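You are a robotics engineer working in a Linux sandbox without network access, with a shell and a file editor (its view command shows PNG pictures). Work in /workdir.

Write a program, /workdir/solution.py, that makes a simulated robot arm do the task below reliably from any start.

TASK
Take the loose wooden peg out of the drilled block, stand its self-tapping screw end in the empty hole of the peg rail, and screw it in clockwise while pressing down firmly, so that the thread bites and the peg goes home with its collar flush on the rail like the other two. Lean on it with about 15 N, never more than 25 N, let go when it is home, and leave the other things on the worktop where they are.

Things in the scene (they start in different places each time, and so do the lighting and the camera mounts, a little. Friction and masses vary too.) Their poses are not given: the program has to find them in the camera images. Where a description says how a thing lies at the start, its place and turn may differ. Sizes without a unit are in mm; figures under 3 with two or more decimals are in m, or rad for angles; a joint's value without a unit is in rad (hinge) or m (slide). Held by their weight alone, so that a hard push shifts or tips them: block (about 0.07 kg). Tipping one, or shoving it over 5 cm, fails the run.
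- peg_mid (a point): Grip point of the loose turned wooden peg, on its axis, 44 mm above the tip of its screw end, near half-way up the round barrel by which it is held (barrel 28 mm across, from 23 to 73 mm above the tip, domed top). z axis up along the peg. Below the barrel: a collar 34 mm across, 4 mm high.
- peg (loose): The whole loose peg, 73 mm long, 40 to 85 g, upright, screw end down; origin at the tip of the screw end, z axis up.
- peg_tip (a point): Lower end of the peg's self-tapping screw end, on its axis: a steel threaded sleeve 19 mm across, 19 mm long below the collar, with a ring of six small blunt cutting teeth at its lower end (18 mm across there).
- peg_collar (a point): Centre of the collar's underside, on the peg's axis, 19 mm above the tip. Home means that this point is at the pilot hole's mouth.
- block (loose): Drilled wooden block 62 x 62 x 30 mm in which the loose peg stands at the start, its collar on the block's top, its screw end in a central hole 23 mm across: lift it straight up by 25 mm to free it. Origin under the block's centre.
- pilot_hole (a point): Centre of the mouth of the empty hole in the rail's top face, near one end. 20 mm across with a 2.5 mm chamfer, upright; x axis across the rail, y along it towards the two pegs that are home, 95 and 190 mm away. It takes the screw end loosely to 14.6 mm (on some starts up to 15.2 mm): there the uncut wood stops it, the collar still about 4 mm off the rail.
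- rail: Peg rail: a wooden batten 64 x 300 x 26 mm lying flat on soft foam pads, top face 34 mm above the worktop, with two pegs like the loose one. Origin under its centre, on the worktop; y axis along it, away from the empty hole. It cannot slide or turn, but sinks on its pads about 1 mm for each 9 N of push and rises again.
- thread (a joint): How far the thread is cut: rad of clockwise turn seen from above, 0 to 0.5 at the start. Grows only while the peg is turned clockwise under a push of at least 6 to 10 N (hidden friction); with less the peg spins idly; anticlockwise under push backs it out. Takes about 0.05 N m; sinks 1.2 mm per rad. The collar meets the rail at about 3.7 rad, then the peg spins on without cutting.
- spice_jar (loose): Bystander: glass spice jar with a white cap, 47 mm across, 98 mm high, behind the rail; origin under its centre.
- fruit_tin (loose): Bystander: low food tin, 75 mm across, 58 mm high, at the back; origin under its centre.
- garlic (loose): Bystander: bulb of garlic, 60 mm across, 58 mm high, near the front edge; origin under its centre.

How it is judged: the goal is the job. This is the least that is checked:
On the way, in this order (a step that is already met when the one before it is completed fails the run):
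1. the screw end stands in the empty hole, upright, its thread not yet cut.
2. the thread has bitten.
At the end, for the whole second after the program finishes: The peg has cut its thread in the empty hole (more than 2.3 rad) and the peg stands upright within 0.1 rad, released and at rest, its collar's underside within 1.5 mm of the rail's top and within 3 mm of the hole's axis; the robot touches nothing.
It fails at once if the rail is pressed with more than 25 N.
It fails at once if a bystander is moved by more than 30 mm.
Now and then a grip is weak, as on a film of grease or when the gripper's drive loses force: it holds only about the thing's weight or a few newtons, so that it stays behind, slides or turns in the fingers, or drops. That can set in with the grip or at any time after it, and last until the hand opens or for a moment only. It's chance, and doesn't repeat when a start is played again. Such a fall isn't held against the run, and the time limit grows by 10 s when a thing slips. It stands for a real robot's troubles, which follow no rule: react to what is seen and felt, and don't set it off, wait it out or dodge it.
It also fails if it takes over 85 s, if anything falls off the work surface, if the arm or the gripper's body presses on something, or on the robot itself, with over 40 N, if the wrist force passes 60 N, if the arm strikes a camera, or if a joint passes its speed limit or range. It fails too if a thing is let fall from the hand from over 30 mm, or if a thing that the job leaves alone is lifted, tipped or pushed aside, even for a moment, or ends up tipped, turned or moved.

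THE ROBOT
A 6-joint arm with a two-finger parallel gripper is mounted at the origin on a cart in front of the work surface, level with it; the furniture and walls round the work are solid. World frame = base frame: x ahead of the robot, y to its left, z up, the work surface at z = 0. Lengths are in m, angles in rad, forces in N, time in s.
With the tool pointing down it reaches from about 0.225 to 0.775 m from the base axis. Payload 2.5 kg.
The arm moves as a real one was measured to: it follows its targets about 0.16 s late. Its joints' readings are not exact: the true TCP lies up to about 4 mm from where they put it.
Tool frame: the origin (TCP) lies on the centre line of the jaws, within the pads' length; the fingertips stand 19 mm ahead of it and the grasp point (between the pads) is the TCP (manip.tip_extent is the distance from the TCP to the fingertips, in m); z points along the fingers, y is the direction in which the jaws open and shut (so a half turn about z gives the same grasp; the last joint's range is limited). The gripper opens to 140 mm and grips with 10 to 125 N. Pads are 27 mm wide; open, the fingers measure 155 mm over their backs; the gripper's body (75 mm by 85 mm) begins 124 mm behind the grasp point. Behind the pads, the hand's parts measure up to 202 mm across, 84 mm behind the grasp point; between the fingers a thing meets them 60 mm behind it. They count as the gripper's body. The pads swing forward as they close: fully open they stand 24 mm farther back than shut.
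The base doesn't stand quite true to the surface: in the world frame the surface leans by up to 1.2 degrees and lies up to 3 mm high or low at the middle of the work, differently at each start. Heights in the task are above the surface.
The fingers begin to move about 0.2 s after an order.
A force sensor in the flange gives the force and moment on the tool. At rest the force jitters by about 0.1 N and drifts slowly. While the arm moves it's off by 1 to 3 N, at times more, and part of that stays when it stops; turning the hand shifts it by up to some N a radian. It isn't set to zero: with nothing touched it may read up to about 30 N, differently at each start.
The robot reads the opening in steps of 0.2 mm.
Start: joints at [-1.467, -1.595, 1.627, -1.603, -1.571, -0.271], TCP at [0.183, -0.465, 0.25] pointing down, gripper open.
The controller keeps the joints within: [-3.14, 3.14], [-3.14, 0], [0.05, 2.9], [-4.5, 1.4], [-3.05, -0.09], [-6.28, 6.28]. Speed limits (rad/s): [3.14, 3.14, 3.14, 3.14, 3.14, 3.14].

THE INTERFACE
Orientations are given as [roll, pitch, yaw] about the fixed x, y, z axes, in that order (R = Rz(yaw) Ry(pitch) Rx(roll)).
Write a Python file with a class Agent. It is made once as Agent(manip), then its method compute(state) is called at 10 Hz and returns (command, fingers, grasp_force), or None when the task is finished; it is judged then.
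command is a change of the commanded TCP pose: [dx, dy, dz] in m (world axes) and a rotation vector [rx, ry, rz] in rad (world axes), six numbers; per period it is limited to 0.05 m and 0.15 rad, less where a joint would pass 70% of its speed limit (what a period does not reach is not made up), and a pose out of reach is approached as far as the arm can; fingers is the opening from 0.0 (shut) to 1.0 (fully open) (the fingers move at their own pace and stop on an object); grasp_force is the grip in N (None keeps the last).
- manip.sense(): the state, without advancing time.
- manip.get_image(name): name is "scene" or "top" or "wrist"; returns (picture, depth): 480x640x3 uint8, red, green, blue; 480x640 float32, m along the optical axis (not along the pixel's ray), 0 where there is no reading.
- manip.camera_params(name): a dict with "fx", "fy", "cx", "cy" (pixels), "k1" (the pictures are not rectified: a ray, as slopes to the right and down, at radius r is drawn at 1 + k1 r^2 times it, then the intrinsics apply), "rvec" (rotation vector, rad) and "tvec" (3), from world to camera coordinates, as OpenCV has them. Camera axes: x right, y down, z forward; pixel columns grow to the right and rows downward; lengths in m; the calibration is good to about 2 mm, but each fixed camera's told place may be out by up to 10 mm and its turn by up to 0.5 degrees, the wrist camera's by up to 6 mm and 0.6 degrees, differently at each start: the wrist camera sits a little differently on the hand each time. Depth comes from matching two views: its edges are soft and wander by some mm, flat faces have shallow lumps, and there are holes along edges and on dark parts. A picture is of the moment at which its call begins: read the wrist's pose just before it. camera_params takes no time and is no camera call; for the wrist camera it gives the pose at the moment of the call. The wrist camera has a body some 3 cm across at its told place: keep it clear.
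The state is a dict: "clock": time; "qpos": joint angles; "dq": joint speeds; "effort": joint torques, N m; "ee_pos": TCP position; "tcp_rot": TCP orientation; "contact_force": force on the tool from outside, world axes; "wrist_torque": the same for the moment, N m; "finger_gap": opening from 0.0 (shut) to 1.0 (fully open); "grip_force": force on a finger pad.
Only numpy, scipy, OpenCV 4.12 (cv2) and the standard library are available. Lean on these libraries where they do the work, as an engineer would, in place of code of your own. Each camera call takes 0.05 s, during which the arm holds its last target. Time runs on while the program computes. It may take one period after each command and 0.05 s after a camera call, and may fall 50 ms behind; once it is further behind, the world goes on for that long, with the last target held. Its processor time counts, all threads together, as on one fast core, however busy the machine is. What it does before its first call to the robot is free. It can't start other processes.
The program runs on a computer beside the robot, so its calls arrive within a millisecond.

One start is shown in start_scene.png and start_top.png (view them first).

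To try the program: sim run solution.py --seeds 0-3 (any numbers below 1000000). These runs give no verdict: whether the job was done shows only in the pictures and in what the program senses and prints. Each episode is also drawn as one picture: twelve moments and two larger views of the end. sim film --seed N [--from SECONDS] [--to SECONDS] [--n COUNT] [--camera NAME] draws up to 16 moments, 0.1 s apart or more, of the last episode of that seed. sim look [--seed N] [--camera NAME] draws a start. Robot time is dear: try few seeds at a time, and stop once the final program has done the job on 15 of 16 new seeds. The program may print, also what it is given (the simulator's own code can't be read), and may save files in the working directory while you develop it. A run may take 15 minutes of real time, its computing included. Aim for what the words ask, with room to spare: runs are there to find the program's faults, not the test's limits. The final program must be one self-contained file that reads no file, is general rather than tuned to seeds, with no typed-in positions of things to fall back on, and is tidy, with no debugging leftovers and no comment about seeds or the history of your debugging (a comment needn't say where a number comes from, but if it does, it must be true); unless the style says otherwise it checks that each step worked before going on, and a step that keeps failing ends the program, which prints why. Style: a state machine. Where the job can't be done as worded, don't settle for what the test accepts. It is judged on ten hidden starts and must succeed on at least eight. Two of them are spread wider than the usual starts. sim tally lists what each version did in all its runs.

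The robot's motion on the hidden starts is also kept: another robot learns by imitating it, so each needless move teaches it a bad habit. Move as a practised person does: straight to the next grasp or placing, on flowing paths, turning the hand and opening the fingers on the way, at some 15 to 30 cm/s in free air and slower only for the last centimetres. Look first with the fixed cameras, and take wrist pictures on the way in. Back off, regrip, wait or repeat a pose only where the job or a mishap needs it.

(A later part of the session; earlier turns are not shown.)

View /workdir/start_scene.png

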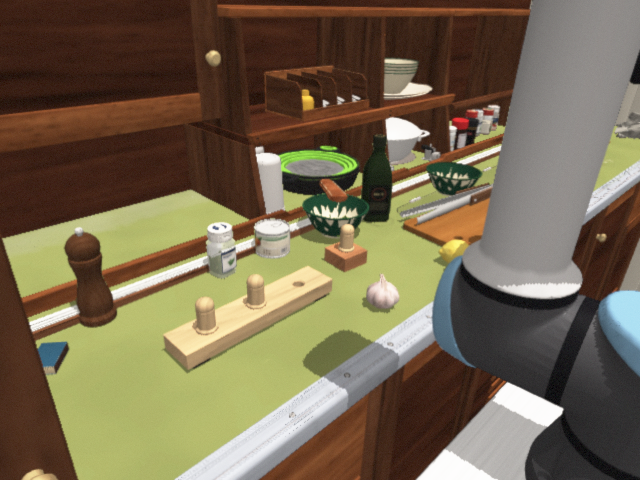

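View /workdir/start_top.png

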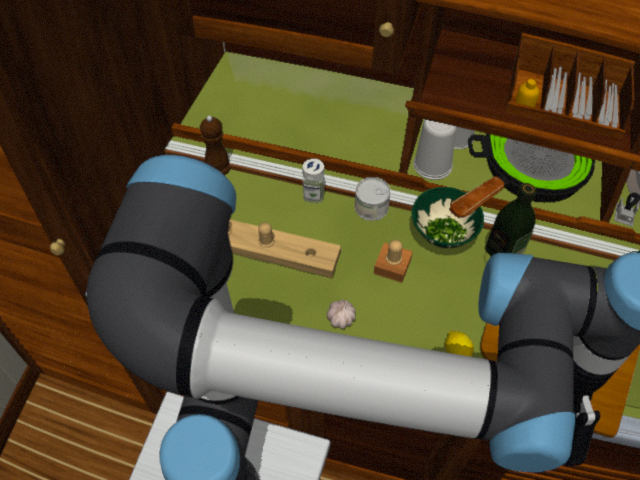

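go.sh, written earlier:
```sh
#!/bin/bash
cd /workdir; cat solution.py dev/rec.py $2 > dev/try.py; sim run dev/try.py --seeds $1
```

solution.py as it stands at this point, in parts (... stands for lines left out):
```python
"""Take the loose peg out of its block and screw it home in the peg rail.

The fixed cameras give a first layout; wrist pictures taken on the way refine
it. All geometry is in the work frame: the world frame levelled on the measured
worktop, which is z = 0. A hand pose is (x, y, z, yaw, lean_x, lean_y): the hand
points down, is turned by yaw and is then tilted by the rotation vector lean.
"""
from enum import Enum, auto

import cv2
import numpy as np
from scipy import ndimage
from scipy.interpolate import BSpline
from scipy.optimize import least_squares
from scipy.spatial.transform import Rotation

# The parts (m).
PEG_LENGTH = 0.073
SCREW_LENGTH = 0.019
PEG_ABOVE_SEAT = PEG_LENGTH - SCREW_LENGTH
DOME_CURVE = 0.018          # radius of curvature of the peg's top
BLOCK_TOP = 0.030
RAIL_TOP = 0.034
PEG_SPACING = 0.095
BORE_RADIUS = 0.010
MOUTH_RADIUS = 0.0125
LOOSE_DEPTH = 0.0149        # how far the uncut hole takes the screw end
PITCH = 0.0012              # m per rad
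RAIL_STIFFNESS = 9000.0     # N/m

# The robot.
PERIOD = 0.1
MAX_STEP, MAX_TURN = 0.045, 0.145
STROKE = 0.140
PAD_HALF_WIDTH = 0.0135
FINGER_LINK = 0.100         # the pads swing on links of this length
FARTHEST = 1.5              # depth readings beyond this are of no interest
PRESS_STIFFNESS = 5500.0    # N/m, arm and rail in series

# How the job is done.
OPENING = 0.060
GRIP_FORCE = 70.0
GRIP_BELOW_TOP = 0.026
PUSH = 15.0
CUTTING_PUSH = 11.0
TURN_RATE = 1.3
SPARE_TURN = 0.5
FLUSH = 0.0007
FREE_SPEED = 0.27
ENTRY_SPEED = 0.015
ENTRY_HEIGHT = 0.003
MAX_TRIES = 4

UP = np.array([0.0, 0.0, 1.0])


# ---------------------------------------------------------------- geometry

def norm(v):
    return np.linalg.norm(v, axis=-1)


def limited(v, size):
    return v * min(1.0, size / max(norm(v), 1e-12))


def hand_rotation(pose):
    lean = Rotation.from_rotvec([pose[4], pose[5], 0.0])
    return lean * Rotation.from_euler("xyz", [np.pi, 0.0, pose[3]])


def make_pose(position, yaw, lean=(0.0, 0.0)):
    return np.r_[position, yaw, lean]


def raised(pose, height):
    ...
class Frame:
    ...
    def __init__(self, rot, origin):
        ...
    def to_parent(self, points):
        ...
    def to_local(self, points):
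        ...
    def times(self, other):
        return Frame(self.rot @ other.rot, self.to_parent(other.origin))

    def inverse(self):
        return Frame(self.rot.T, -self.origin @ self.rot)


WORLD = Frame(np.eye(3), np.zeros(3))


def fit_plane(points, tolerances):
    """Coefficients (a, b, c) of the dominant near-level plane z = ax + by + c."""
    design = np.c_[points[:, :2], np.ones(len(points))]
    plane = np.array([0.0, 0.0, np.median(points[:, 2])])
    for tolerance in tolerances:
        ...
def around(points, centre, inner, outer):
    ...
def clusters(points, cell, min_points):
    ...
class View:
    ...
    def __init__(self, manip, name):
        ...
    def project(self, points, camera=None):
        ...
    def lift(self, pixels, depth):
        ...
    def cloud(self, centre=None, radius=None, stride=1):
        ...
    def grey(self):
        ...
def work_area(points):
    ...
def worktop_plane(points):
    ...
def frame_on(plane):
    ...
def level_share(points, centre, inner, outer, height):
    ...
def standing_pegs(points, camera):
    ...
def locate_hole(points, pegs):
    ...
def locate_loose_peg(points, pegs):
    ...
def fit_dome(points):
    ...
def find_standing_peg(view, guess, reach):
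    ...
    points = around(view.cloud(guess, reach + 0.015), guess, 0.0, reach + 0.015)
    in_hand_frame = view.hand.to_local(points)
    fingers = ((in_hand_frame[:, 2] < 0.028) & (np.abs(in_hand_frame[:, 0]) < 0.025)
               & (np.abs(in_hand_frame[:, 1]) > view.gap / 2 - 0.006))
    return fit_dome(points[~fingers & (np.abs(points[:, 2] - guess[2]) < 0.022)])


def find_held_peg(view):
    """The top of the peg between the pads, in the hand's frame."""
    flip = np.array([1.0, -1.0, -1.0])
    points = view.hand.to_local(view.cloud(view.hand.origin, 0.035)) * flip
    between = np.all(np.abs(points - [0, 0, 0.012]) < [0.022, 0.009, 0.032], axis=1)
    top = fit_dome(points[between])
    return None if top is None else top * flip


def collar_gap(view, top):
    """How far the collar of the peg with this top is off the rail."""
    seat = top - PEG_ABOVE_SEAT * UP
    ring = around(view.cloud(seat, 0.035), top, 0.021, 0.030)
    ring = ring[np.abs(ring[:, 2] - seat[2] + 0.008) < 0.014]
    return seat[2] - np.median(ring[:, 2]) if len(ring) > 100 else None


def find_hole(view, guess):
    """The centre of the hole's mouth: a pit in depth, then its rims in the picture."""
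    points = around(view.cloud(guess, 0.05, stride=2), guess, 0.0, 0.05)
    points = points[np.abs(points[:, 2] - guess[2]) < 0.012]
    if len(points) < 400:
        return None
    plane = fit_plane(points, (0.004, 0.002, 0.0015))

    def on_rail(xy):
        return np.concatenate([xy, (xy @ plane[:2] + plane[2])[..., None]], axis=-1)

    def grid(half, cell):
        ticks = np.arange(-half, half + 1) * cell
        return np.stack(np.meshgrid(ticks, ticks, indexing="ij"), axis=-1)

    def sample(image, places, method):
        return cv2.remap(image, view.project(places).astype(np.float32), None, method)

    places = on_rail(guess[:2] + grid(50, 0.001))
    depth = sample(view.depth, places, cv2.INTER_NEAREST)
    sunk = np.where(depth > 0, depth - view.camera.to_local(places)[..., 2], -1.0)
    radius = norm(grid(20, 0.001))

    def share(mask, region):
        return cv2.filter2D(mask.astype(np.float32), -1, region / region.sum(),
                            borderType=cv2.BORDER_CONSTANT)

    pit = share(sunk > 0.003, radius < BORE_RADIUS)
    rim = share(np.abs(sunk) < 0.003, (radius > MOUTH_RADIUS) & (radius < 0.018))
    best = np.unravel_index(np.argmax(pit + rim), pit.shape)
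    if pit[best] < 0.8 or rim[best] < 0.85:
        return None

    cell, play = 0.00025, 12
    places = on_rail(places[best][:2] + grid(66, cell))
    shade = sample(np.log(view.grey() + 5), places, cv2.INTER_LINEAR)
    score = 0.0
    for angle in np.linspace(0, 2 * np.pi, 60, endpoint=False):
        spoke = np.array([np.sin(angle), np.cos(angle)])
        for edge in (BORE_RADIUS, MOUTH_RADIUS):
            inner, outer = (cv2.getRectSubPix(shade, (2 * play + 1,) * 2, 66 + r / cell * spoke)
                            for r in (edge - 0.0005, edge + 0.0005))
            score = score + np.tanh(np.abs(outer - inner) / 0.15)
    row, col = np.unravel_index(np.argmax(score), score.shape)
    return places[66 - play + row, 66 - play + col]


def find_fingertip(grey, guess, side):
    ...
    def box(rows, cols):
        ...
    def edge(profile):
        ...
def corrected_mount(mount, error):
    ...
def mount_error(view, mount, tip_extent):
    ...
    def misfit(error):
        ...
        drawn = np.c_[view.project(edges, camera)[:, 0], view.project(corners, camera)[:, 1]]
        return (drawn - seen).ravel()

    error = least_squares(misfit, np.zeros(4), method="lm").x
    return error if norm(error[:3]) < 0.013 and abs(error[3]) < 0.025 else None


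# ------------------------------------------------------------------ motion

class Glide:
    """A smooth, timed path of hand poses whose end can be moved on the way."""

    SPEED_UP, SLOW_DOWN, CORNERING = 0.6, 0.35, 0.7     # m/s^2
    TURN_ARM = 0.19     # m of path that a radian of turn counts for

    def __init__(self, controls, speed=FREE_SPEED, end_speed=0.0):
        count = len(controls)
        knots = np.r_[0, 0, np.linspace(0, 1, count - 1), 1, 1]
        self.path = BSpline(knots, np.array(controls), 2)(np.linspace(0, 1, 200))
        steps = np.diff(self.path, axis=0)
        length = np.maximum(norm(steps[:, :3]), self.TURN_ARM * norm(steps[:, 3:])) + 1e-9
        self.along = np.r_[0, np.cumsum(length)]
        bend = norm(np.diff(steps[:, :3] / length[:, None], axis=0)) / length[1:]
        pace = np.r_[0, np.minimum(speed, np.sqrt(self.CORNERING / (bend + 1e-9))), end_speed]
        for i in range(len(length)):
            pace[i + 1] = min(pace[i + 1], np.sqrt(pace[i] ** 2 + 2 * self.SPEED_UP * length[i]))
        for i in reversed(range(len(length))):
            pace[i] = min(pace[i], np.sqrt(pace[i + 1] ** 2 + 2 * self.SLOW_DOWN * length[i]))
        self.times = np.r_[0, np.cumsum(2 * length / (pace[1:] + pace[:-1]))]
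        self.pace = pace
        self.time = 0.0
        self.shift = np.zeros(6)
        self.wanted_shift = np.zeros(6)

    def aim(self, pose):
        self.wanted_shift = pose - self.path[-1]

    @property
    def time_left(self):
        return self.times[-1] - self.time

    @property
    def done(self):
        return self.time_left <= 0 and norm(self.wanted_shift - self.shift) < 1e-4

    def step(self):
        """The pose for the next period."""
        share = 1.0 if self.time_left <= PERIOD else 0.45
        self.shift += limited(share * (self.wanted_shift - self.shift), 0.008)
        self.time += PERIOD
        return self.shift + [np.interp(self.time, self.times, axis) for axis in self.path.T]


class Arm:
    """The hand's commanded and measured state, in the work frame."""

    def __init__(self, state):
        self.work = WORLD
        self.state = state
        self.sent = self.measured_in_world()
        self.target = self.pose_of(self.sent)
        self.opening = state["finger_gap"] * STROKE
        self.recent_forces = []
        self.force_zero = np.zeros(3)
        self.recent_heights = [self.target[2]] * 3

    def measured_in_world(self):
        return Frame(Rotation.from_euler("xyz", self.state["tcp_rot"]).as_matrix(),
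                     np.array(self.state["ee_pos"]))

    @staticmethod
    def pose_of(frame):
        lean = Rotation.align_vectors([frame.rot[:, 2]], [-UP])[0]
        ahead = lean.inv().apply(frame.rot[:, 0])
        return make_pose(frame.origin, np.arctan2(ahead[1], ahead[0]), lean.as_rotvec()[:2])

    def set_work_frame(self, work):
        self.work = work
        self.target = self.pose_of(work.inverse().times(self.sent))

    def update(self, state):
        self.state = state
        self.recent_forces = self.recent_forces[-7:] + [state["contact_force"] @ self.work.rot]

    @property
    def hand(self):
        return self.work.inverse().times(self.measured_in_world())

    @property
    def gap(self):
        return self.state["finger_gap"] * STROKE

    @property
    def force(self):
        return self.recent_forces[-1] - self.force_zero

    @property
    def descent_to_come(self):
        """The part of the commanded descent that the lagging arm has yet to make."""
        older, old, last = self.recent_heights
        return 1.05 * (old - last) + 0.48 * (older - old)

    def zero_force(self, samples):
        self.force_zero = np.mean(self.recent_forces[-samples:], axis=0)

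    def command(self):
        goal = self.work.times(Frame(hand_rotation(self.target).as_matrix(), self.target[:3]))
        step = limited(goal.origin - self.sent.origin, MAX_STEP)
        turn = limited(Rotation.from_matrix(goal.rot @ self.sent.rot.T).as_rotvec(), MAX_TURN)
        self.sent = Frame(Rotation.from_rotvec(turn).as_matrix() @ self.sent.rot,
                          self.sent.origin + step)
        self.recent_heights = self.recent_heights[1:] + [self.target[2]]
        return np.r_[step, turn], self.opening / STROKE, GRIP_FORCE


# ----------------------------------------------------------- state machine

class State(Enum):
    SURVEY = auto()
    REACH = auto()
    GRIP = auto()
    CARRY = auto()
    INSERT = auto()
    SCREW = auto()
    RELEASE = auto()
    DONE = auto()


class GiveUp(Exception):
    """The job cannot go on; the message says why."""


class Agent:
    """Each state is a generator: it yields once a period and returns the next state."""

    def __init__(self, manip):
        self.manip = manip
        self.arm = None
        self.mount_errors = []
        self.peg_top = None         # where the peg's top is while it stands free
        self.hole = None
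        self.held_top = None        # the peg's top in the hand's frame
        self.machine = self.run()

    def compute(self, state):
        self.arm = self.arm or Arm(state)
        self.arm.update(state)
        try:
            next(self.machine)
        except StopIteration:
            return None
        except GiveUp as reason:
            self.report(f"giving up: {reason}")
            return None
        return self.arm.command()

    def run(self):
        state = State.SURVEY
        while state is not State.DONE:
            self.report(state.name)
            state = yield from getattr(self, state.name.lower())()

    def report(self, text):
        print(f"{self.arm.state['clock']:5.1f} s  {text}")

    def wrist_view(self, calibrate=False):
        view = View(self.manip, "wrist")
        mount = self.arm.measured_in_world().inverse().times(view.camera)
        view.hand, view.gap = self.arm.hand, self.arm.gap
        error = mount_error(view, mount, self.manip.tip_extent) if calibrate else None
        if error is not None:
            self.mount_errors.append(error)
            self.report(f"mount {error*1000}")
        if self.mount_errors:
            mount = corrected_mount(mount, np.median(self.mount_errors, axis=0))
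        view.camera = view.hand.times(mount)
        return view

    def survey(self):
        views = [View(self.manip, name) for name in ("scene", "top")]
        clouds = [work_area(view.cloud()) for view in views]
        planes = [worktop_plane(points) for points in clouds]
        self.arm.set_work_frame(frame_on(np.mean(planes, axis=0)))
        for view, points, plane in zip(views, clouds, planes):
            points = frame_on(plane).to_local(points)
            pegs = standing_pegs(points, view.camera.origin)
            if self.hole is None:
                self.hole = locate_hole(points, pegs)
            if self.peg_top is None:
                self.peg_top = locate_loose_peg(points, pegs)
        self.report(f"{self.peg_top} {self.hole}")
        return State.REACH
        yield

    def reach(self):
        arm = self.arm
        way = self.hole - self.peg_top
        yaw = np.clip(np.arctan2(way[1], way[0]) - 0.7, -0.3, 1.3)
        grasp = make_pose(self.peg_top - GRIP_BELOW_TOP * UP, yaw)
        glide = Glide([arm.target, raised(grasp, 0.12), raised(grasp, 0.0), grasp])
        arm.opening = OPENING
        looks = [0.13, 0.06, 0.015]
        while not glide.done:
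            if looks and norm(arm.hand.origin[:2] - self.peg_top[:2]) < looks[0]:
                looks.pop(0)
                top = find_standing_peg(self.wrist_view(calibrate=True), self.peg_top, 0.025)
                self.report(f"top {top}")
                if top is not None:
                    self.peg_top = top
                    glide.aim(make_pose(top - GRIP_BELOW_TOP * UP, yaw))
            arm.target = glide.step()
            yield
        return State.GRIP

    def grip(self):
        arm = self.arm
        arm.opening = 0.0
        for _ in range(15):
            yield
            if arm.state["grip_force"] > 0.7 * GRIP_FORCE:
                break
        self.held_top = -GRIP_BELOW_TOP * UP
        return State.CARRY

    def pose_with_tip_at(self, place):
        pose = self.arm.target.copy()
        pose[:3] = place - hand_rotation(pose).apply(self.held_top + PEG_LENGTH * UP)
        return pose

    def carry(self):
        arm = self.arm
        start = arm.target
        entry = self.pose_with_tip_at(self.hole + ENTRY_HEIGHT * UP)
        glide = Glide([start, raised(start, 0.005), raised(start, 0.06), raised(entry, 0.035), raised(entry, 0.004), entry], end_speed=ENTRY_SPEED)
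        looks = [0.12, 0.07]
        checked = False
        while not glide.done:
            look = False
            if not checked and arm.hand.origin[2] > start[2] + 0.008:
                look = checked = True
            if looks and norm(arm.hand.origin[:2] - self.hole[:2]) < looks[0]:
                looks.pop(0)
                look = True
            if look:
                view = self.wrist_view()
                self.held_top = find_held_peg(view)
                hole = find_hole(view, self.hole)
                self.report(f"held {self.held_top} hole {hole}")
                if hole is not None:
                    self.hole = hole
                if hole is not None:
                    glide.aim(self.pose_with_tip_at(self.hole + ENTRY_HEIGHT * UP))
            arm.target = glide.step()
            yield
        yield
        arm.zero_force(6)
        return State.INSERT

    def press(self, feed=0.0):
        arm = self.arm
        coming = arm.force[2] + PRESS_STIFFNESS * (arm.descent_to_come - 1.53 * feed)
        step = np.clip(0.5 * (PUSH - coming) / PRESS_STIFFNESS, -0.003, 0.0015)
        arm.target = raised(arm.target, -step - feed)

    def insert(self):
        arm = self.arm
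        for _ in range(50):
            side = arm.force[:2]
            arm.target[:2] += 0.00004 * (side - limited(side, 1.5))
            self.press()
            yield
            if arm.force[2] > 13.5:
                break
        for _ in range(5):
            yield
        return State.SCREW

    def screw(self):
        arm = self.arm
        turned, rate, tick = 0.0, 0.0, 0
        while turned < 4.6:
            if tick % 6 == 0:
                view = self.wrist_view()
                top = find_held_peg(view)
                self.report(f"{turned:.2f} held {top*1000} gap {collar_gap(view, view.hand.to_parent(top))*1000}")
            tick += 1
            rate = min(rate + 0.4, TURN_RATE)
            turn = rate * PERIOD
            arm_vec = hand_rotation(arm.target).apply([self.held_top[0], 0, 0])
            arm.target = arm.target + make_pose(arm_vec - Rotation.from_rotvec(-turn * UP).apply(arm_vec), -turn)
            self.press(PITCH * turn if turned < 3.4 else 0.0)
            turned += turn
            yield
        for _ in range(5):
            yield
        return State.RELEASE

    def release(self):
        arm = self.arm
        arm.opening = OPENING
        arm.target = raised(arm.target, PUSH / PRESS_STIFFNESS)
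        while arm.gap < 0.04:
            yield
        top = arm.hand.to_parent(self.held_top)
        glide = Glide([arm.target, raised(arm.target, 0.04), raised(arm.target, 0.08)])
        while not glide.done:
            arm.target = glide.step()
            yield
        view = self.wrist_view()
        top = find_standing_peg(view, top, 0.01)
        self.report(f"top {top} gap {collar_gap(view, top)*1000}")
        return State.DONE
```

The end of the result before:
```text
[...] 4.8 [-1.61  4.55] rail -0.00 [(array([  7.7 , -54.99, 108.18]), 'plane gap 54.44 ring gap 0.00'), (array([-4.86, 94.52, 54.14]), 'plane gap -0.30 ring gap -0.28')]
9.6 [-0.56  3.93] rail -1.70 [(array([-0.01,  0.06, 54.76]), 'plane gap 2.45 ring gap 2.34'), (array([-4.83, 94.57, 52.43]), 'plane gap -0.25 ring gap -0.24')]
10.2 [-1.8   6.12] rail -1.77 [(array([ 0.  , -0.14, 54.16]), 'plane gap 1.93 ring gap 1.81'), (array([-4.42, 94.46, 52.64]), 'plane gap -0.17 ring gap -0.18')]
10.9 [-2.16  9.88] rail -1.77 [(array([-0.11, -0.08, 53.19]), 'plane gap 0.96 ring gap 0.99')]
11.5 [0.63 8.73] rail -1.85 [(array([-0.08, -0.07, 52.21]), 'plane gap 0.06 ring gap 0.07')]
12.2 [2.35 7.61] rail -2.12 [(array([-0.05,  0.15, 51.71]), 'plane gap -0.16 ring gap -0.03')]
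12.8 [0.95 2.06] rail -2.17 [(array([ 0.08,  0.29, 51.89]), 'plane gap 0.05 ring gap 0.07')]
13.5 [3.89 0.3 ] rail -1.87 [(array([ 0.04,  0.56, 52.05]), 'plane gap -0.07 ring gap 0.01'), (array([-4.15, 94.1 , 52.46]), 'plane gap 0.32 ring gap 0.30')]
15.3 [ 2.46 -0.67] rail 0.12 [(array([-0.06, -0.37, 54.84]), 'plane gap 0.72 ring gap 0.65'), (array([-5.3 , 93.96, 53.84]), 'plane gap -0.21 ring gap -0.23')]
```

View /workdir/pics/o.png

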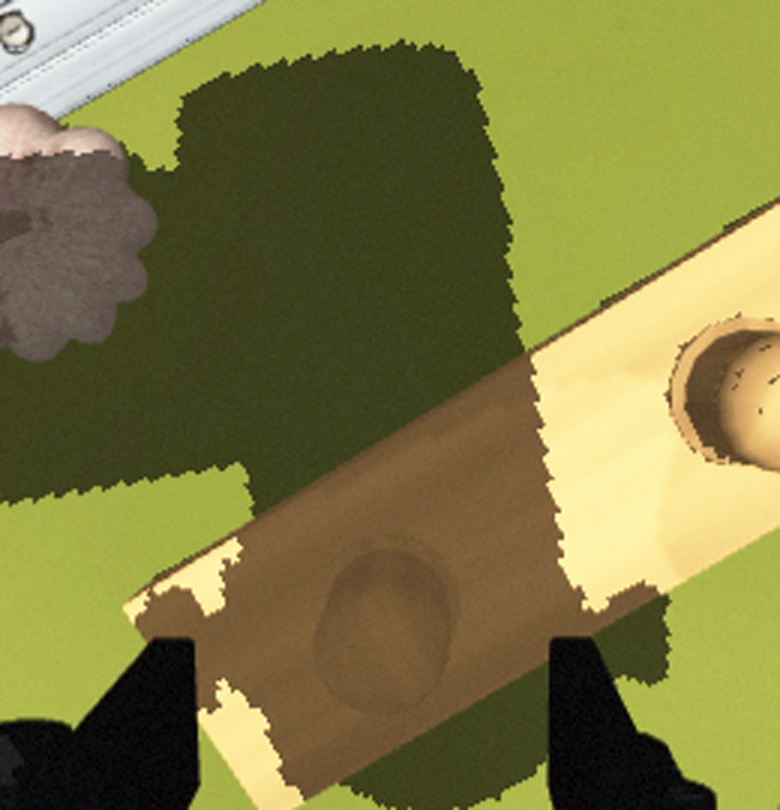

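```bash
cd /workdir; cp solution.py dev/v1_solution.py; python3 - <<'E'
s=open('solution.py').read()
def between(a,b): return s[s.index(a):s.index(b)]
head='''"""Take the loose peg out of its block and screw it home in the peg rail.

The fixed cameras give a first layout, and wrist pictures taken on the way refine
it. The states run SURVEY, REACH, GRIP, CARRY, INSERT, SCREW, RELEASE; REGRIP and
SEARCH deal with a peg that has slipped or dropped.

All geometry is in the work frame: the world frame levelled on the measured
worktop, which is z = 0. A hand pose is (x, y, z, yaw, pitch, roll), the angles
counted from the hand pointing straight down. Units are m, rad, N and s.
"""
from collections import Counter, deque, namedtuple
from enum import Enum, auto

import cv2
import numpy as np
from scipy import ndimage
from scipy.interpolate import BSpline
from scipy.optimize import least_squares
from scipy.spatial.transform import Rotation

# The parts.
PEG_LENGTH = 0.073
PEG_ABOVE_SEAT = 0.054      # from the peg's top to its collar's underside
PEG_OUTLINE = np.array([    # (distance from the top, radius)
    (0, 0), (0.8, 5.5), (3, 10.5), (6, 12.8), (10, 14), (50, 14), (50, 17), (54, 17),
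    (54, 9.5), (73, 9.5), (73, 0)]) / 1000
DOME_CURVE = 0.018          # radius of curvature of the peg's top
BLOCK_TOP = 0.030
RAIL_TOP = 0.034
PEG_SPACING = 0.095
BORE_RADIUS = 0.010
MOUTH_RADIUS = 0.0125
PITCH = 0.0012              # sink per rad of cut

# The robot.
PERIOD = 0.1
MAX_STEP, MAX_TURN = 0.045, 0.145
LAG = np.array([0.19, 0.44, 0.90])  # shares of the last three steps not yet made
LAST_JOINT_LIMIT = 6.0
STROKE = 0.140
PAD_HALF_WIDTH = 0.0135
FINGER_LINK = 0.100         # the pads swing on links of this length
PRESS_STIFFNESS = 4500.0    # arm, peg and rail in series
FARTHEST = 1.5              # depth readings beyond this are of no interest

# How the job is done.
OPENING = 0.060
NARROW_OPENING = 0.046
GRIP_FORCE = 70.0
GRIP_BELOW_TOP = 0.028      # leaves the fingertips just above the collar
FREE_SPEED = 0.27
ENTRY_SPEED = 0.014
ENTRY_HEIGHT = 0.003
BUMP = 14.0                 # a jump in force that stops a free move
PUSH = 15.0
CUTTING_PUSH = 11.0
TURN_RATE, TURN_ACCELERATION = 1.3, 4.0
SEATING_TURN = 1.3          # the hole's floor is springy: cutting goes on after the collar lands
IN_HOLE_GAP = 0.007         # collar to rail with the screw end down the hole, at most
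LANDED_GAP = 0.0004         # the same with the collar pressed on the rail
HOME_GAP = 0.0011           # the same when home and let go
MAX_TRIES = 6

UP = np.array([0.0, 0.0, 1.0])

# A peg's pose: its top, and the direction from there to its screw end.
Peg = namedtuple("Peg", "top axis")


'''
geo=between("# ---------------------------------------------------------------- geometry","# ------------------------------------------------------------------ motion")
geo=geo.replace('''    lean = Rotation.from_rotvec([pose[4], pose[5], 0.0])
    return lean * Rotation.from_euler("xyz", [np.pi, 0.0, pose[3]])


def make_pose(position, yaw, lean=(0.0, 0.0)):
    return np.r_[position, yaw, lean]
''','''    return Rotation.from_euler("xyz", [np.pi + pose[5], pose[4], pose[3]])


def make_pose(position, yaw, pitch=0.0):
    return np.r_[position, yaw, pitch, 0.0]


def heading(vector):
    return np.arctan2(vector[1], vector[0])


def towards(angle):
    return np.array([np.cos(angle), np.sin(angle), 0.0])


def nearest_turn(angle, reference):
    return reference + (angle - reference + np.pi) % (2 * np.pi) - np.pi


def tip_of(peg):
    return peg.top + PEG_LENGTH * peg.axis
''')
geo=geo.replace('''WORLD = Frame(np.eye(3), np.zeros(3))
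''','''def hand_frame(pose):
    return Frame(hand_rotation(pose).as_matrix(), pose[:3])


def moved(peg, frame):
    """A peg given in a frame, as seen from that frame's parent."""
    return Peg(frame.to_parent(peg.top), frame.rot @ peg.axis)
''')
geo=geo.replace('''def find_held_peg(view):''','''def find_held_top(view):''')
geo=geo.replace('''def collar_gap(view, top):''','''def outline_distances(cell, half):
    """Signed distance to the peg's surface on a grid of (radius, distance from the top)."""
    section = np.r_[PEG_OUTLINE, PEG_OUTLINE[::-1] * [1, -1]]
    solid = np.zeros((2 * half, 2 * half), np.uint8)
    cv2.fillPoly(solid, [np.round(section / cell + half).astype(np.int32)], 1)
    return cell * (ndimage.distance_transform_edt(1 - solid)
                   - ndimage.distance_transform_edt(solid))


OUTLINE_CELL, OUTLINE_HALF = 0.00025, 480
OUTLINE_DISTANCES = outline_distances(OUTLINE_CELL, OUTLINE_HALF)


def fit_peg(points, guesses):
    """The peg, at any slant, that explains most of the points, from several starts."""
    if len(points) < 150:
        return None
    points = points[::len(points) // 600 + 1]

    def unpack(x):
        axis = x[3:] / norm(x[3:])
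        return Peg(x[:3] - axis * PEG_LENGTH / 2, axis)

    def distances(x):
        peg = unpack(x)
        along = (points - peg.top) @ peg.axis
        radius = norm(points - peg.top - along[:, None] * peg.axis)
        index = np.array([radius, along]) / OUTLINE_CELL + OUTLINE_HALF
        return ndimage.map_coordinates(OUTLINE_DISTANCES, index, order=1, mode="nearest")

    best, best_count = None, 0.15 * len(points)
    for guess in guesses:
        x = np.r_[guess.top + guess.axis * PEG_LENGTH / 2, 0.03 * guess.axis]
        for softness in (0.004, 0.001):
            x = least_squares(distances, x, loss="arctan", f_scale=softness, x_scale=0.005,
                              max_nfev=15).x
        count = np.sum(np.abs(distances(x)) < 0.001)
        if count > best_count:
            best, best_count = unpack(x), count
    return best


def find_slanted_held_peg(view, guess):
    """The peg that lies at a slant between the pads, in the hand's frame."""
    points = view.hand.to_local(view.cloud(view.hand.origin, 0.07))
    peg = fit_peg(points[np.all(np.abs(points) < [0.065, 0.011, 0.065], axis=1)], [guess])
    return peg if peg is not None and abs(peg.axis[1]) < 0.1 else None


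def find_stray_peg(view, guess):
    """A peg that lies, leans or stands near a guess, from a wrist picture."""
    points = around(view.cloud(guess, 0.08), guess, 0.0, 0.08)
    points = points[view.hand.to_local(points)[:, 2] > 0.03]
    if len(points) < 500:
        return None
    floor = np.percentile(points[:, 2], 10)
    points = around(points[points[:, 2] > floor + 0.008], guess, 0.0, 0.055)
    middle = guess - 0.008 * UP
    axes = [towards(angle) for angle in np.arange(8) * np.pi / 4] + [-UP]
    return fit_peg(points, [Peg(middle - axis * 0.03, axis) for axis in axes])


def find_newcomer(before, after, hand):
    """The middle of the largest low thing that a fixed camera did not see before."""
    nearer = (after.depth > 0) & (before.depth - after.depth > 0.012)
    rows, cols = np.nonzero(ndimage.binary_opening(nearer, np.ones((4, 4))))
    if len(rows) == 0:
        return None
    points = work_area(after.lift(np.c_[cols, rows], after.depth[rows, cols]))
    low = (points[:, 2] > 0.008) & (points[:, 2] < min(0.11, hand[2] - 0.035))
    groups = clusters(points[low], 0.006, 60)
    return np.median(max(groups, key=len), axis=0) if groups else None


def collar_gap(view, top):''')
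geo=geo.replace('''def find_hole(view, guess):''','''def find_hole(view, guess):''')
rest='''# ------------------------------------------------------------------ motion

def crowding(pose, obstacles):
    """How many obstacle points the wrist, camera and hand would meet, with a margin."""
    hand = hand_frame(pose)
    if not 0.28 < norm(hand.to_parent(-0.36 * UP)[:2]) < 0.78:
        return np.inf
    points = hand.to_local(obstacles)
    x, y, back = np.abs(points[:, 0]), np.abs(points[:, 1]), -points[:, 2]
    links = (back > 0.045) & (back < 0.12) & (x < 0.025) & (y < 0.075)
    body = (back >= 0.12) & (back < 0.25) & (np.hypot(x, y) < 0.065)
    camera = norm(points - [0.067, 0.012, -0.204]) < 0.045
    wrist = (back >= 0.25) & (back < 0.46) & (np.hypot(x, y) < 0.10)
    return np.sum(links | body | camera | wrist)


def first_clear(poses, obstacles):
    return next((pose for pose in poses if crowding(pose, obstacles) < 15), None)


class Glide:
    """A smooth, timed path of hand poses whose end can be moved on the way."""

    SPEED_UP, SLOW_DOWN, CORNERING = 0.6, 0.35, 0.7     # m/s^2
    TURN_ARM = 0.19     # the length of path that a radian of turn counts for

    def __init__(self, controls, speed=FREE_SPEED, end_speed=0.0):
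        knots = np.r_[0, 0, np.linspace(0, 1, len(controls) - 1), 1, 1]
        self.path = BSpline(knots, np.array(controls), 2)(np.linspace(0, 1, 200))
        steps = np.diff(self.path, axis=0)
        length = np.maximum(norm(steps[:, :3]), self.TURN_ARM * norm(steps[:, 3:])) + 1e-9
        bend = norm(np.diff(steps[:, :3] / length[:, None], axis=0)) / length[1:]
        pace = np.r_[0, np.minimum(speed, np.sqrt(self.CORNERING / (bend + 1e-9))), end_speed]
        for i, stretch in enumerate(length):
            pace[i + 1] = min(pace[i + 1], np.sqrt(pace[i] ** 2 + 2 * self.SPEED_UP * stretch))
        for i, stretch in reversed(list(enumerate(length))):
            pace[i] = min(pace[i], np.sqrt(pace[i + 1] ** 2 + 2 * self.SLOW_DOWN * stretch))
        self.times = np.r_[0, np.cumsum(2 * length / (pace[1:] + pace[:-1]))]
        self.time = 0.0
        self.shift = np.zeros(6)
        self.wanted_shift = np.zeros(6)

    @classmethod
    def straight(cls, start, end, speed=FREE_SPEED):
        return cls([start, (start + end) / 2, end], speed)

    def aim(self, pose):
        self.wanted_shift = pose - self.path[-1]

    def ends_within(self, time):
        return (self.times[-1] - self.time <= time
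                and norm(self.wanted_shift - self.shift) < 1e-4)

    def step(self):
        """The pose for the next period."""
        share = 1.0 if self.times[-1] - self.time <= 2 * PERIOD else 0.45
        self.shift += limited(share * (self.wanted_shift - self.shift), 0.008)
        self.time += PERIOD
        return self.shift + [np.interp(self.time, self.times, axis) for axis in self.path.T]


class Arm:
    """The hand's commanded and measured state, in the work frame."""

    def __init__(self, state):
        self.state = state
        self.sent = self.hand_in_world
        self.opening = self.gap
        self.forces = deque(maxlen=6)
        self.force_zero = np.zeros(3)
        self.set_work_frame(Frame(np.eye(3), np.zeros(3)))

    def set_work_frame(self, work):
        self.work = work
        sent = work.inverse().times(self.sent)
        roll, pitch, yaw = Rotation.from_matrix(sent.rot).as_euler("xyz")
        self.target = np.r_[sent.origin, yaw, pitch, nearest_turn(roll - np.pi, 0.0)]
        self.heights = deque([self.target[2]] * 4, maxlen=4)

    def update(self, state):
        self.state = state
        self.forces.append(state["contact_force"] @ self.work.rot)

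    @property
    def hand_in_world(self):
        return Frame(Rotation.from_euler("xyz", self.state["tcp_rot"]).as_matrix(),
                     np.array(self.state["ee_pos"]))

    @property
    def hand(self):
        return self.work.inverse().times(self.hand_in_world)

    @property
    def gap(self):
        return self.state["finger_gap"] * STROKE

    @property
    def holds_peg(self):
        return 0.021 < self.gap < 0.031

    @property
    def grip_is_firm(self):
        return self.state["grip_force"] > 0.7 * GRIP_FORCE

    @property
    def turn_left(self):
        """How far the last joint can still turn clockwise."""
        return LAST_JOINT_LIMIT - self.state["qpos"][5]

    @property
    def force(self):
        return self.forces[-1] - self.force_zero

    @property
    def bumped(self):
        return norm(self.forces[-1] - np.median(self.forces, axis=0)) > BUMP

    def zero_force(self):
        self.force_zero = np.mean(self.forces, axis=0)

    def press(self, gain, free=0.0, feed=0.0):
        """Step towards the wanted push, allowing for the descent still to come.

        free is the room known to be left below; feed is this period's sink by the thread.
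        """
        to_come = -LAG @ np.diff(self.heights) - LAG.sum() * feed
        step = gain * ((PUSH - self.force[2]) / PRESS_STIFFNESS + free - to_come)
        self.target = raised(self.target, -np.clip(step, -0.003, ENTRY_SPEED * PERIOD) - feed)

    def turn_clockwise(self, angle, pivot):
        """Turn about the upright line through a point given in the hand's frame."""
        lever = hand_rotation(self.target).apply(pivot)
        swing = lever - Rotation.from_rotvec(-angle * UP).apply(lever)
        self.target = self.target + make_pose(swing, -angle)

    def command(self):
        goal = self.work.times(hand_frame(self.target))
        step = limited(goal.origin - self.sent.origin, MAX_STEP)
        turn = limited(Rotation.from_matrix(goal.rot @ self.sent.rot.T).as_rotvec(), MAX_TURN)
        self.sent = Frame(Rotation.from_rotvec(turn).as_matrix() @ self.sent.rot,
                          self.sent.origin + step)
        self.heights.append(self.target[2])
        return np.r_[step, turn], self.opening / STROKE, GRIP_FORCE


# ----------------------------------------------------------- state machine

class State(Enum):
    SURVEY = auto()
    REACH = auto()
    GRIP = auto()
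    CARRY = auto()
    INSERT = auto()
    SCREW = auto()
    RELEASE = auto()
    REGRIP = auto()
    SEARCH = auto()
    DONE = auto()


class GiveUp(Exception):
    """The job cannot go on; the message says why."""


class Agent:
    """Each state is a generator that yields once a period and returns the next state."""

    def __init__(self, manip):
        self.manip = manip
        self.arm = None
        self.first_views = {}       # what the fixed cameras saw at the start
        self.obstacles = None
        self.mount_errors = []
        self.hole = None
        self.peg = None             # the peg where it last stood or lay free
        self.held = None            # the peg in the hand's frame
        self.gap_to_rail = None
        self.trouble = "nothing"
        self.machine = self.run()

    def compute(self, state):
        self.arm = self.arm or Arm(state)
        self.arm.update(state)
        try:
            next(self.machine)
        except StopIteration:
            return None
        except GiveUp as reason:
            self.report(f"giving up: {reason}")
            return None
        return self.arm.command()

    def run(self):
        state, visits = State.SURVEY, Counter()
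        while state is not State.DONE:
            visits[state] += 1
            if visits[state] > MAX_TRIES:
                raise GiveUp(f"{state.name} tried {MAX_TRIES} times; last trouble: {self.trouble}")
            self.report(state.name)
            state = yield from getattr(self, state.name.lower())()

    # Helpers.

    def report(self, text):
        print(f"{self.arm.state['clock']:5.1f} s  {text}")

    def failed(self, trouble, next_state):
        self.trouble = trouble
        self.report(trouble)
        return next_state

    @staticmethod
    def wait(time):
        for _ in range(round(time / PERIOD)):
            yield

    def follow(self, glide):
        while not glide.ends_within(0.0):
            self.arm.target = glide.step()
            yield

    def open_fingers(self):
        """Let go, taking off any push in the time the fingers need to start."""
        arm = self.arm
        arm.opening = OPENING
        for _ in range(15):
            yield
            if arm.gap > 0.04:
                return
        raise GiveUp("the fingers do not open")

    def fixed_view(self, name):
        view = View(self.manip, name)
        view.camera = self.first_views[name].camera
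        return view

    def wrist_view(self, calibrate=False):
        view = View(self.manip, "wrist")
        view.hand, view.gap = self.arm.hand, self.arm.gap
        mount = self.arm.hand_in_world.inverse().times(view.camera)
        error = mount_error(view, mount, self.manip.tip_extent) if calibrate else None
        if error is not None:
            self.mount_errors.append(error)
        if self.mount_errors:
            mount = corrected_mount(mount, np.median(self.mount_errors, axis=0))
        view.camera = view.hand.times(mount)
        return view

    def see_held_peg(self, view):
        """Update how the peg sits in the hand; False if it is not there."""
        if self.held.axis[2] > 0.999:
            top = find_held_top(view)
            if top is None or abs(top[0] - self.held.top[0]) < 0.004:
                self.held = self.held if top is None else Peg(top, UP)
                return top is not None
        peg = find_slanted_held_peg(view, self.held)
        self.held = peg or self.held
        return peg is not None

    def see_gap_to_rail(self):
        """Update how far the held peg's collar is off the rail; False if not seen."""
        view = self.wrist_view()
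        if not self.see_held_peg(view):
            return False
        self.gap_to_rail = collar_gap(view, view.hand.to_parent(self.held.top))
        return self.gap_to_rail is not None

    def stands_in_hole(self, peg):
        offset = tip_of(peg) - self.hole
        return norm(offset[:2]) < 0.005 and offset[2] < -0.008

    def grasp_pose(self):
        """Where to take hold of the free peg."""
        arm, peg = self.arm, self.peg
        if peg.axis[2] < -0.99:
            if self.stands_in_hole(peg):
                yaw = arm.target[3] + max(0.0, 4.8 - arm.turn_left)
            else:   # The camera leads the way to the hole, and the wrist is wound up.
                yaw = np.clip(heading(self.hole - peg.top) - 0.7, -0.3, 1.3)
            return make_pose(peg.top + GRIP_BELOW_TOP * peg.axis, yaw)
        # A lying peg is taken with the hand leaning over its top, the pads off the worktop.
        place = peg.top + 0.024 * peg.axis + 0.011 * UP
        slant = np.arccos(-peg.axis[2])
        sides = sorted(((nearest_turn(heading(side * peg.axis), 0.0), side) for side in (1, -1)),
                       key=lambda option: abs(option[0] - arm.target[3]))
        pose = first_clear((make_pose(place, yaw, -side * share * slant)
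                            for share in (0.5, 0.4, 0.3) for yaw, side in sides), self.obstacles)
        if pose is None:
            raise GiveUp("there is no room for the hand to pick up the dropped peg")
        return pose

    def entry_pose(self, yaw):
        """The pose that holds the peg upright just above the hole."""
        pose = make_pose(np.zeros(3), yaw, np.arctan2(self.held.axis[0], self.held.axis[2]))
        pose[:3] = self.hole + ENTRY_HEIGHT * UP - hand_rotation(pose).apply(tip_of(self.held))
        return pose

    def entry_yaw(self):
        """The present yaw, unless a slanted hold makes the hand lean: then one with room."""
        yaw = self.arm.target[3]
        if self.held.axis[2] > 0.95:
            return yaw
        flip = 0.0 if self.held.axis[0] > 0 else np.pi
        yaws = [nearest_turn(heading(self.hole) + side + flip, np.clip(yaw, -2.0, 2.0))
                for side in (-2.1, 2.1, -1.6, 1.6)]
        yaws[:2] = sorted(yaws[:2], key=lambda option: abs(option - yaw))
        pose = first_clear(map(self.entry_pose, yaws), self.obstacles)
        if pose is None:
            raise GiveUp("there is no room for the hand to stand the peg up")
        return pose[3]

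    # States.

    def survey(self):
        """Find the worktop, the loose peg and the hole with the fixed cameras."""
        self.first_views = {name: View(self.manip, name) for name in ("scene", "top")}
        planes, obstacles, top = [], [], None
        for view in self.first_views.values():
            points = view.cloud()
            near = work_area(points)
            planes.append(worktop_plane(near))
            level = frame_on(planes[-1]).inverse()
            view.camera = level.times(view.camera)
            near, points = level.to_parent(near), level.to_parent(points[::5])
            obstacles.append(points[(points[:, 0] > 0.33) & (points[:, 2] > 0.02)])
            pegs = standing_pegs(near, view.camera.origin)
            self.hole = locate_hole(near, pegs) if self.hole is None else self.hole
            top = locate_loose_peg(near, pegs) if top is None else top
        if top is None or self.hole is None:
            yield
            missing = "loose peg" if top is None else "rail"
            return self.failed(f"the fixed cameras do not find the {missing}", State.SURVEY)
        self.arm.set_work_frame(frame_on(np.mean(planes, axis=0)))
        self.obstacles = np.concatenate(obstacles)
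        self.peg = Peg(top, -UP)
        return State.REACH

    def reach(self):
        """Swing down over the peg, correcting the aim with wrist pictures."""
        arm = self.arm
        grasp = self.grasp_pose()
        upright = self.peg.axis[2] < -0.99
        arm.opening = OPENING if upright else NARROW_OPENING
        above = raised(grasp, 0.12 if upright else 0.10)
        if norm(arm.target[:2] - grasp[:2]) < 0.1:
            above[2] = max(arm.target[2], grasp[2] + 0.09)
        glide = Glide([arm.target, above, grasp, grasp])
        look_distances = [0.13, 0.03] if upright else []
        sightings = 0
        while not glide.ends_within(PERIOD):
            if look_distances and norm((arm.hand.origin - self.peg.top)[:2]) < look_distances[0]:
                top = find_standing_peg(self.wrist_view(calibrate=True), self.peg.top, 0.025)
                if top is not None:
                    self.peg, sightings = Peg(top, -UP), sightings + 1
                    glide.aim(make_pose(top - GRIP_BELOW_TOP * UP, grasp[3]))
                    look_distances.pop(0)
            pose = glide.step()
            if upright and not sightings and pose[2] < grasp[2] + 0.06:
                return self.failed("the wrist camera does not see the peg", State.SEARCH)
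            if arm.bumped:
                return self.failed("the hand met something on its way to the peg", State.SEARCH)
            arm.target = pose
            yield
        arm.target = glide.step()
        return State.GRIP

    def grip(self):
        """Close the fingers and check that they stop on the barrel."""
        arm = self.arm
        yield
        arm.opening = 0.0
        yield from self.wait(0.3)
        arm.zero_force()
        for _ in range(6):
            yield
            if arm.holds_peg and arm.grip_is_firm:
                break
        if not arm.holds_peg:
            return self.failed("the fingers did not close on the barrel", State.SEARCH)
        self.held = moved(self.peg, hand_frame(arm.target).inverse())
        if not arm.grip_is_firm:
            return self.failed("the grip is weak", State.REGRIP)
        return State.INSERT if self.stands_in_hole(self.peg) else State.CARRY

    def carry(self):
        """Lift the peg out and arch over to the hole, finding the hole on the way."""
        arm = self.arm
        start, yaw = arm.target, self.entry_yaw()
        entry = self.entry_pose(yaw)
        slanted = self.held.axis[2] < 0.95
        lift, arrival = raised(start, 0.06), raised(entry, 0.035)
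        if slanted:
            lift[2] = arrival[2] = max(start[2], entry[2]) + 0.08
        controls = [start, raised(start, 0.005), lift, arrival, raised(entry, 0.004), entry]
        if slanted or norm((entry - start)[:2]) < 0.08:
            # The peg hides the hole from straight above, so come in from behind.
            controls[3:3] = [arrival + make_pose(-0.06 * towards(yaw), 0.0)] * 2
        glide = Glide(controls, end_speed=ENTRY_SPEED)
        first_top = hand_frame(start).to_parent(self.held.top)
        came_along = hole_seen = False
        while not glide.ends_within(PERIOD):
            if not arm.holds_peg:
                return self.failed("the peg has left the fingers", State.SEARCH)
            if arm.bumped:
                arm.target = raised(arm.target, 0.01)
                return self.failed("the peg met something on its way", State.CARRY)
            risen = arm.hand.origin[2] - start[2]
            tip = arm.hand.to_parent(tip_of(self.held))
            seek_hole = (came_along and not hole_seen and norm((tip - self.hole)[:2]) < 0.1
                         and (risen > 0.02 or glide.time > 1.0)
                         and abs(arm.target[3] - yaw) < 0.3)
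            if seek_hole or (risen > 0.004 and not came_along) or not arm.grip_is_firm:
                view = self.wrist_view()
                if not self.see_held_peg(view):
                    return self.failed("the peg is not seen in the fingers", State.SEARCH)
                behind = risen - (view.hand.to_parent(self.held.top) - first_top)[2]
                if not came_along and behind > 0.003:
                    return (yield from self.stop_lifting(first_top))
                came_along = came_along or risen > 0.004
                hole = find_hole(view, self.hole) if seek_hole else None
                if hole is not None:
                    self.hole, hole_seen = hole, True
                glide.aim(self.entry_pose(yaw))
            pose = glide.step()
            if not hole_seen and glide.time > 0.5 and norm((pose - entry)[:3]) < 0.018:
                return self.failed("the wrist camera does not see the hole", State.CARRY)
            arm.target = pose
            yield
        arm.zero_force()
        return State.INSERT

    def stop_lifting(self, first_top):
        """The peg slid as the lift began: stop, and see where it has got to."""
        arm = self.arm
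        self.failed("the peg slides in the fingers", None)
        yield from self.wait(0.3)
        if not (arm.holds_peg and self.see_held_peg(self.wrist_view())):
            return State.SEARCH
        lifted = (arm.hand.to_parent(self.held.top) - first_top)[2]
        if lifted > 0.002:
            yield from self.follow(Glide.straight(arm.target, raised(arm.target, 0.002 - lifted)))
        self.held = moved(Peg(first_top, self.peg.axis), hand_frame(arm.target).inverse())
        return State.REGRIP

    def insert(self):
        """Lower the screw end down the hole, giving way sideways, and lean on it."""
        arm = self.arm
        blocked = 0.0
        for _ in range(50):
            if not arm.holds_peg:
                return self.failed("the peg has left the fingers", State.SEARCH)
            height = (arm.hand.to_parent(tip_of(self.held)) - self.hole)[2]
            leaning = arm.force[2] > CUTTING_PUSH
            blocked = blocked + PERIOD if leaning else 0.0
            if (leaning and height < -0.012) or blocked > 0.7 or height < -0.040:
                break
            sideways = arm.force[:2] - limited(arm.force[:2], 2.0)
            arm.target = arm.target + make_pose(np.r_[4e-5 * sideways, 0.0], 0.0)
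            arm.press(gain=1.0, free=max(height - 0.001, 0.0))
            yield
        seen = self.see_gap_to_rail()
        if not self.stands_in_hole(moved(self.held, arm.hand)) or (
                seen and self.gap_to_rail > IN_HOLE_GAP):
            return self.failed("the screw end did not go down the hole", State.CARRY)
        in_line = self.held.axis[2] > 0.999 and abs(self.held.top[0]) < 0.004
        if not (seen and in_line and self.held.top[2] < -0.018):
            return self.failed("the peg stands in the hole but is badly held", State.REGRIP)
        return State.SCREW

    def screw(self):
        """Turn under load until the collar has landed, and on until the thread is cut."""
        arm = self.arm
        to_land = max(self.gap_to_rail, 0.0) / PITCH
        landed = self.gap_to_rail < LANDED_GAP
        rate = unloaded = 0.0
        while to_land > -SEATING_TURN:
            if not landed and to_land < -0.3:
                gap_before = self.gap_to_rail
                if not self.see_gap_to_rail():
                    return self.failed("the peg is not seen in the fingers", State.REGRIP)
                landed = self.gap_to_rail < LANDED_GAP
                if not landed and self.gap_to_rail > 0.7 * gap_before:
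                    return self.failed("the peg does not sink as the hand turns", State.REGRIP)
                to_land = to_land if landed else self.gap_to_rail / PITCH
            loaded = arm.force[2] > CUTTING_PUSH
            unloaded = 0.0 if loaded else unloaded + PERIOD
            if unloaded > 2.0 or not arm.holds_peg:
                return self.failed("the grip does not carry the push", State.REGRIP)
            if arm.turn_left < 0.0:
                return self.failed("the wrist is at the end of its turn", State.REGRIP)
            wanted = np.sqrt(2 * TURN_ACCELERATION * (to_land + SEATING_TURN)) if loaded else 0.0
            rate = min(TURN_RATE, rate + TURN_ACCELERATION * PERIOD,
                       max(wanted, rate - TURN_ACCELERATION * PERIOD))
            turn = rate * PERIOD
            arm.turn_clockwise(turn, pivot=[self.held.top[0], 0.0, 0.0])
            arm.press(gain=0.4, feed=PITCH * np.clip(to_land, 0.0, turn))
            to_land -= turn if loaded else 0.0
            yield
        return State.RELEASE

    def let_go(self):
        """Take off the push and open; returns the wrist's view of the free peg, and its top."""
        arm = self.arm
        top = arm.hand.to_parent(self.held.top)
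        if self.stands_in_hole(moved(self.held, arm.hand)):
            arm.target = raised(arm.target, np.clip(arm.force[2], 0.0, PUSH) / PRESS_STIFFNESS)
        yield from self.open_fingers()
        view = self.wrist_view()
        return view, find_standing_peg(view, top, 0.01)

    def release(self):
        """Let go, check that the peg is home, and draw the hand clear."""
        arm = self.arm
        view, top = yield from self.let_go()
        gap = None if top is None else collar_gap(view, top)
        if gap is None:
            return self.failed("the peg is not seen after letting go", State.SEARCH)
        if gap > HOME_GAP:
            self.peg = Peg(top, -UP)
            yield from self.close_in()
            return self.failed(f"the collar is still {1000 * gap:.1f} mm off the rail", State.GRIP)
        yield from self.follow(Glide.straight(arm.target, raised(arm.target, 0.07)))
        yield from self.wait(0.2)
        self.report(f"the peg is home, its collar {1000 * gap:.1f} mm off the rail")
        return State.DONE

    def close_in(self):
        """Bring the open fingers, already about the standing peg, to a fresh grasp."""
        yield from self.follow(Glide.straight(self.arm.target, self.grasp_pose()))

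    def regrip(self):
        """Let go of the peg where it stands, and take it afresh."""
        arm = self.arm
        self.peg = moved(self.held, arm.hand)
        if self.peg.axis[2] > -0.99:
            return State.SEARCH
        _, top = yield from self.let_go()
        if top is None:
            self.peg = Peg(self.peg.top, -UP)
            yield from self.close_in()
            top = find_standing_peg(self.wrist_view(), self.peg.top, 0.01)
        if top is None:
            return self.failed("the peg is not seen after letting go", State.SEARCH)
        self.peg = Peg(top, -UP)
        yield from self.close_in()
        return State.GRIP

    def search(self):
        """Find a lost peg: as something new to a fixed camera, then from above."""
        arm = self.arm
        yield from self.open_fingers()
        lookout = make_pose(np.r_[arm.target[:2], max(arm.target[2], 0.15)], arm.target[3])
        yield from self.follow(Glide.straight(arm.target, lookout))
        place = None
        for _ in range(15):
            earlier, place = place, None
            for name, before in self.first_views.items():
                if place is None:
                    place = find_newcomer(before, self.fixed_view(name), arm.hand.origin)
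            if place is None:
                place = self.peg.top + 0.02 * self.peg.axis
            if earlier is not None and norm(place - earlier) < 0.004:
                break
            yield from self.wait(0.2)
        lookout[:2] = (place - 0.03 * towards(lookout[3]))[:2]
        if first_clear([lookout], self.obstacles) is None:
            raise GiveUp("the dropped peg has come to rest out of the hand's way")
        yield from self.follow(Glide.straight(arm.target, lookout))
        yield from self.wait(0.2)
        view = self.wrist_view(calibrate=True)
        peg = find_stray_peg(view, place)
        if peg is None:
            return self.failed("the lost peg is not found", State.SEARCH)
        self.peg = peg if peg.axis[2] > -0.97 else Peg(peg.top, -UP)
        return State.REACH
'''
open('solution.py','w').write(head+geo+rest)
E
cd dev; ./go.sh 3-6
```

```text
seed 3: ran (13.82 s, 0.12 s of it while the program computed)
  peaks (forces smoothed over 0.04 s; joint_speed as a share of its limit): {'wrist_N': 15.68, 'joint_speed': 0.41}
  printed:
      0.0 s  SURVEY
      0.0 s  REACH
      2.8 s  GRIP
      3.3 s  CARRY
      6.0 s  INSERT
      8.3 s  SCREW
     11.2 s  RELEASE
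     12.5 s  the peg is home, its collar 0.8 mm off the rail
    /workdir/data/r216071953.pkl
seed 4: ran (13.08 s, 0.13 s of it while the program computed)
  peaks (forces smoothed over 0.04 s; joint_speed as a share of its limit): {'wrist_N': 15.97, 'joint_speed': 0.41}
  printed:
      0.0 s  SURVEY
      0.0 s  REACH
      2.7 s  GRIP
      3.2 s  CARRY
      5.2 s  INSERT
      7.1 s  SCREW
     10.4 s  RELEASE
     11.8 s  the peg is home, its collar 0.9 mm off the rail
    /workdir/data/r216055890.pkl
seed 5: ran (13.78 s, 0.28 s of it while the program computed)
  peaks (forces smoothed over 0.04 s; joint_speed as a share of its limit): {'wrist_N': 15.14, 'joint_speed': 0.41}
  printed:
      0.0 s  SURVEY
      0.0 s  REACH
      2.9 s  GRIP
      3.4 s  CARRY
      5.7 s  INSERT
      7.6 s  SCREW
     11.1 s  RELEASE
     12.5 s  the peg is home, its collar 0.9 mm off the rail
    /workdir/data/r216057506.pkl
seed 6: ran (14.04 s, 0.24 s of it while the program computed)
  peaks (forces smoothed over 0.04 s; joint_speed as a share of its limit): {'wrist_N': 16.95, 'joint_speed': 0.41}
  printed:
      0.0 s  SURVEY
      0.0 s  REACH
      3.1 s  GRIP
      3.6 s  CARRY
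      5.5 s  INSERT
      7.4 s  SCREW
     11.4 s  RELEASE
     12.7 s  the peg is home, its collar 0.9 mm off the rail
    /workdir/data/r216061246.pkl
seed 3 drawn, picture: /workdir/pics/film_10_3.png
seed 4 drawn, picture: /workdir/pics/film_10_4.png
seed 5 drawn, picture: /workdir/pics/film_10_5.png
seed 6 drawn, picture: /workdir/pics/film_10_6.png
4 run
```

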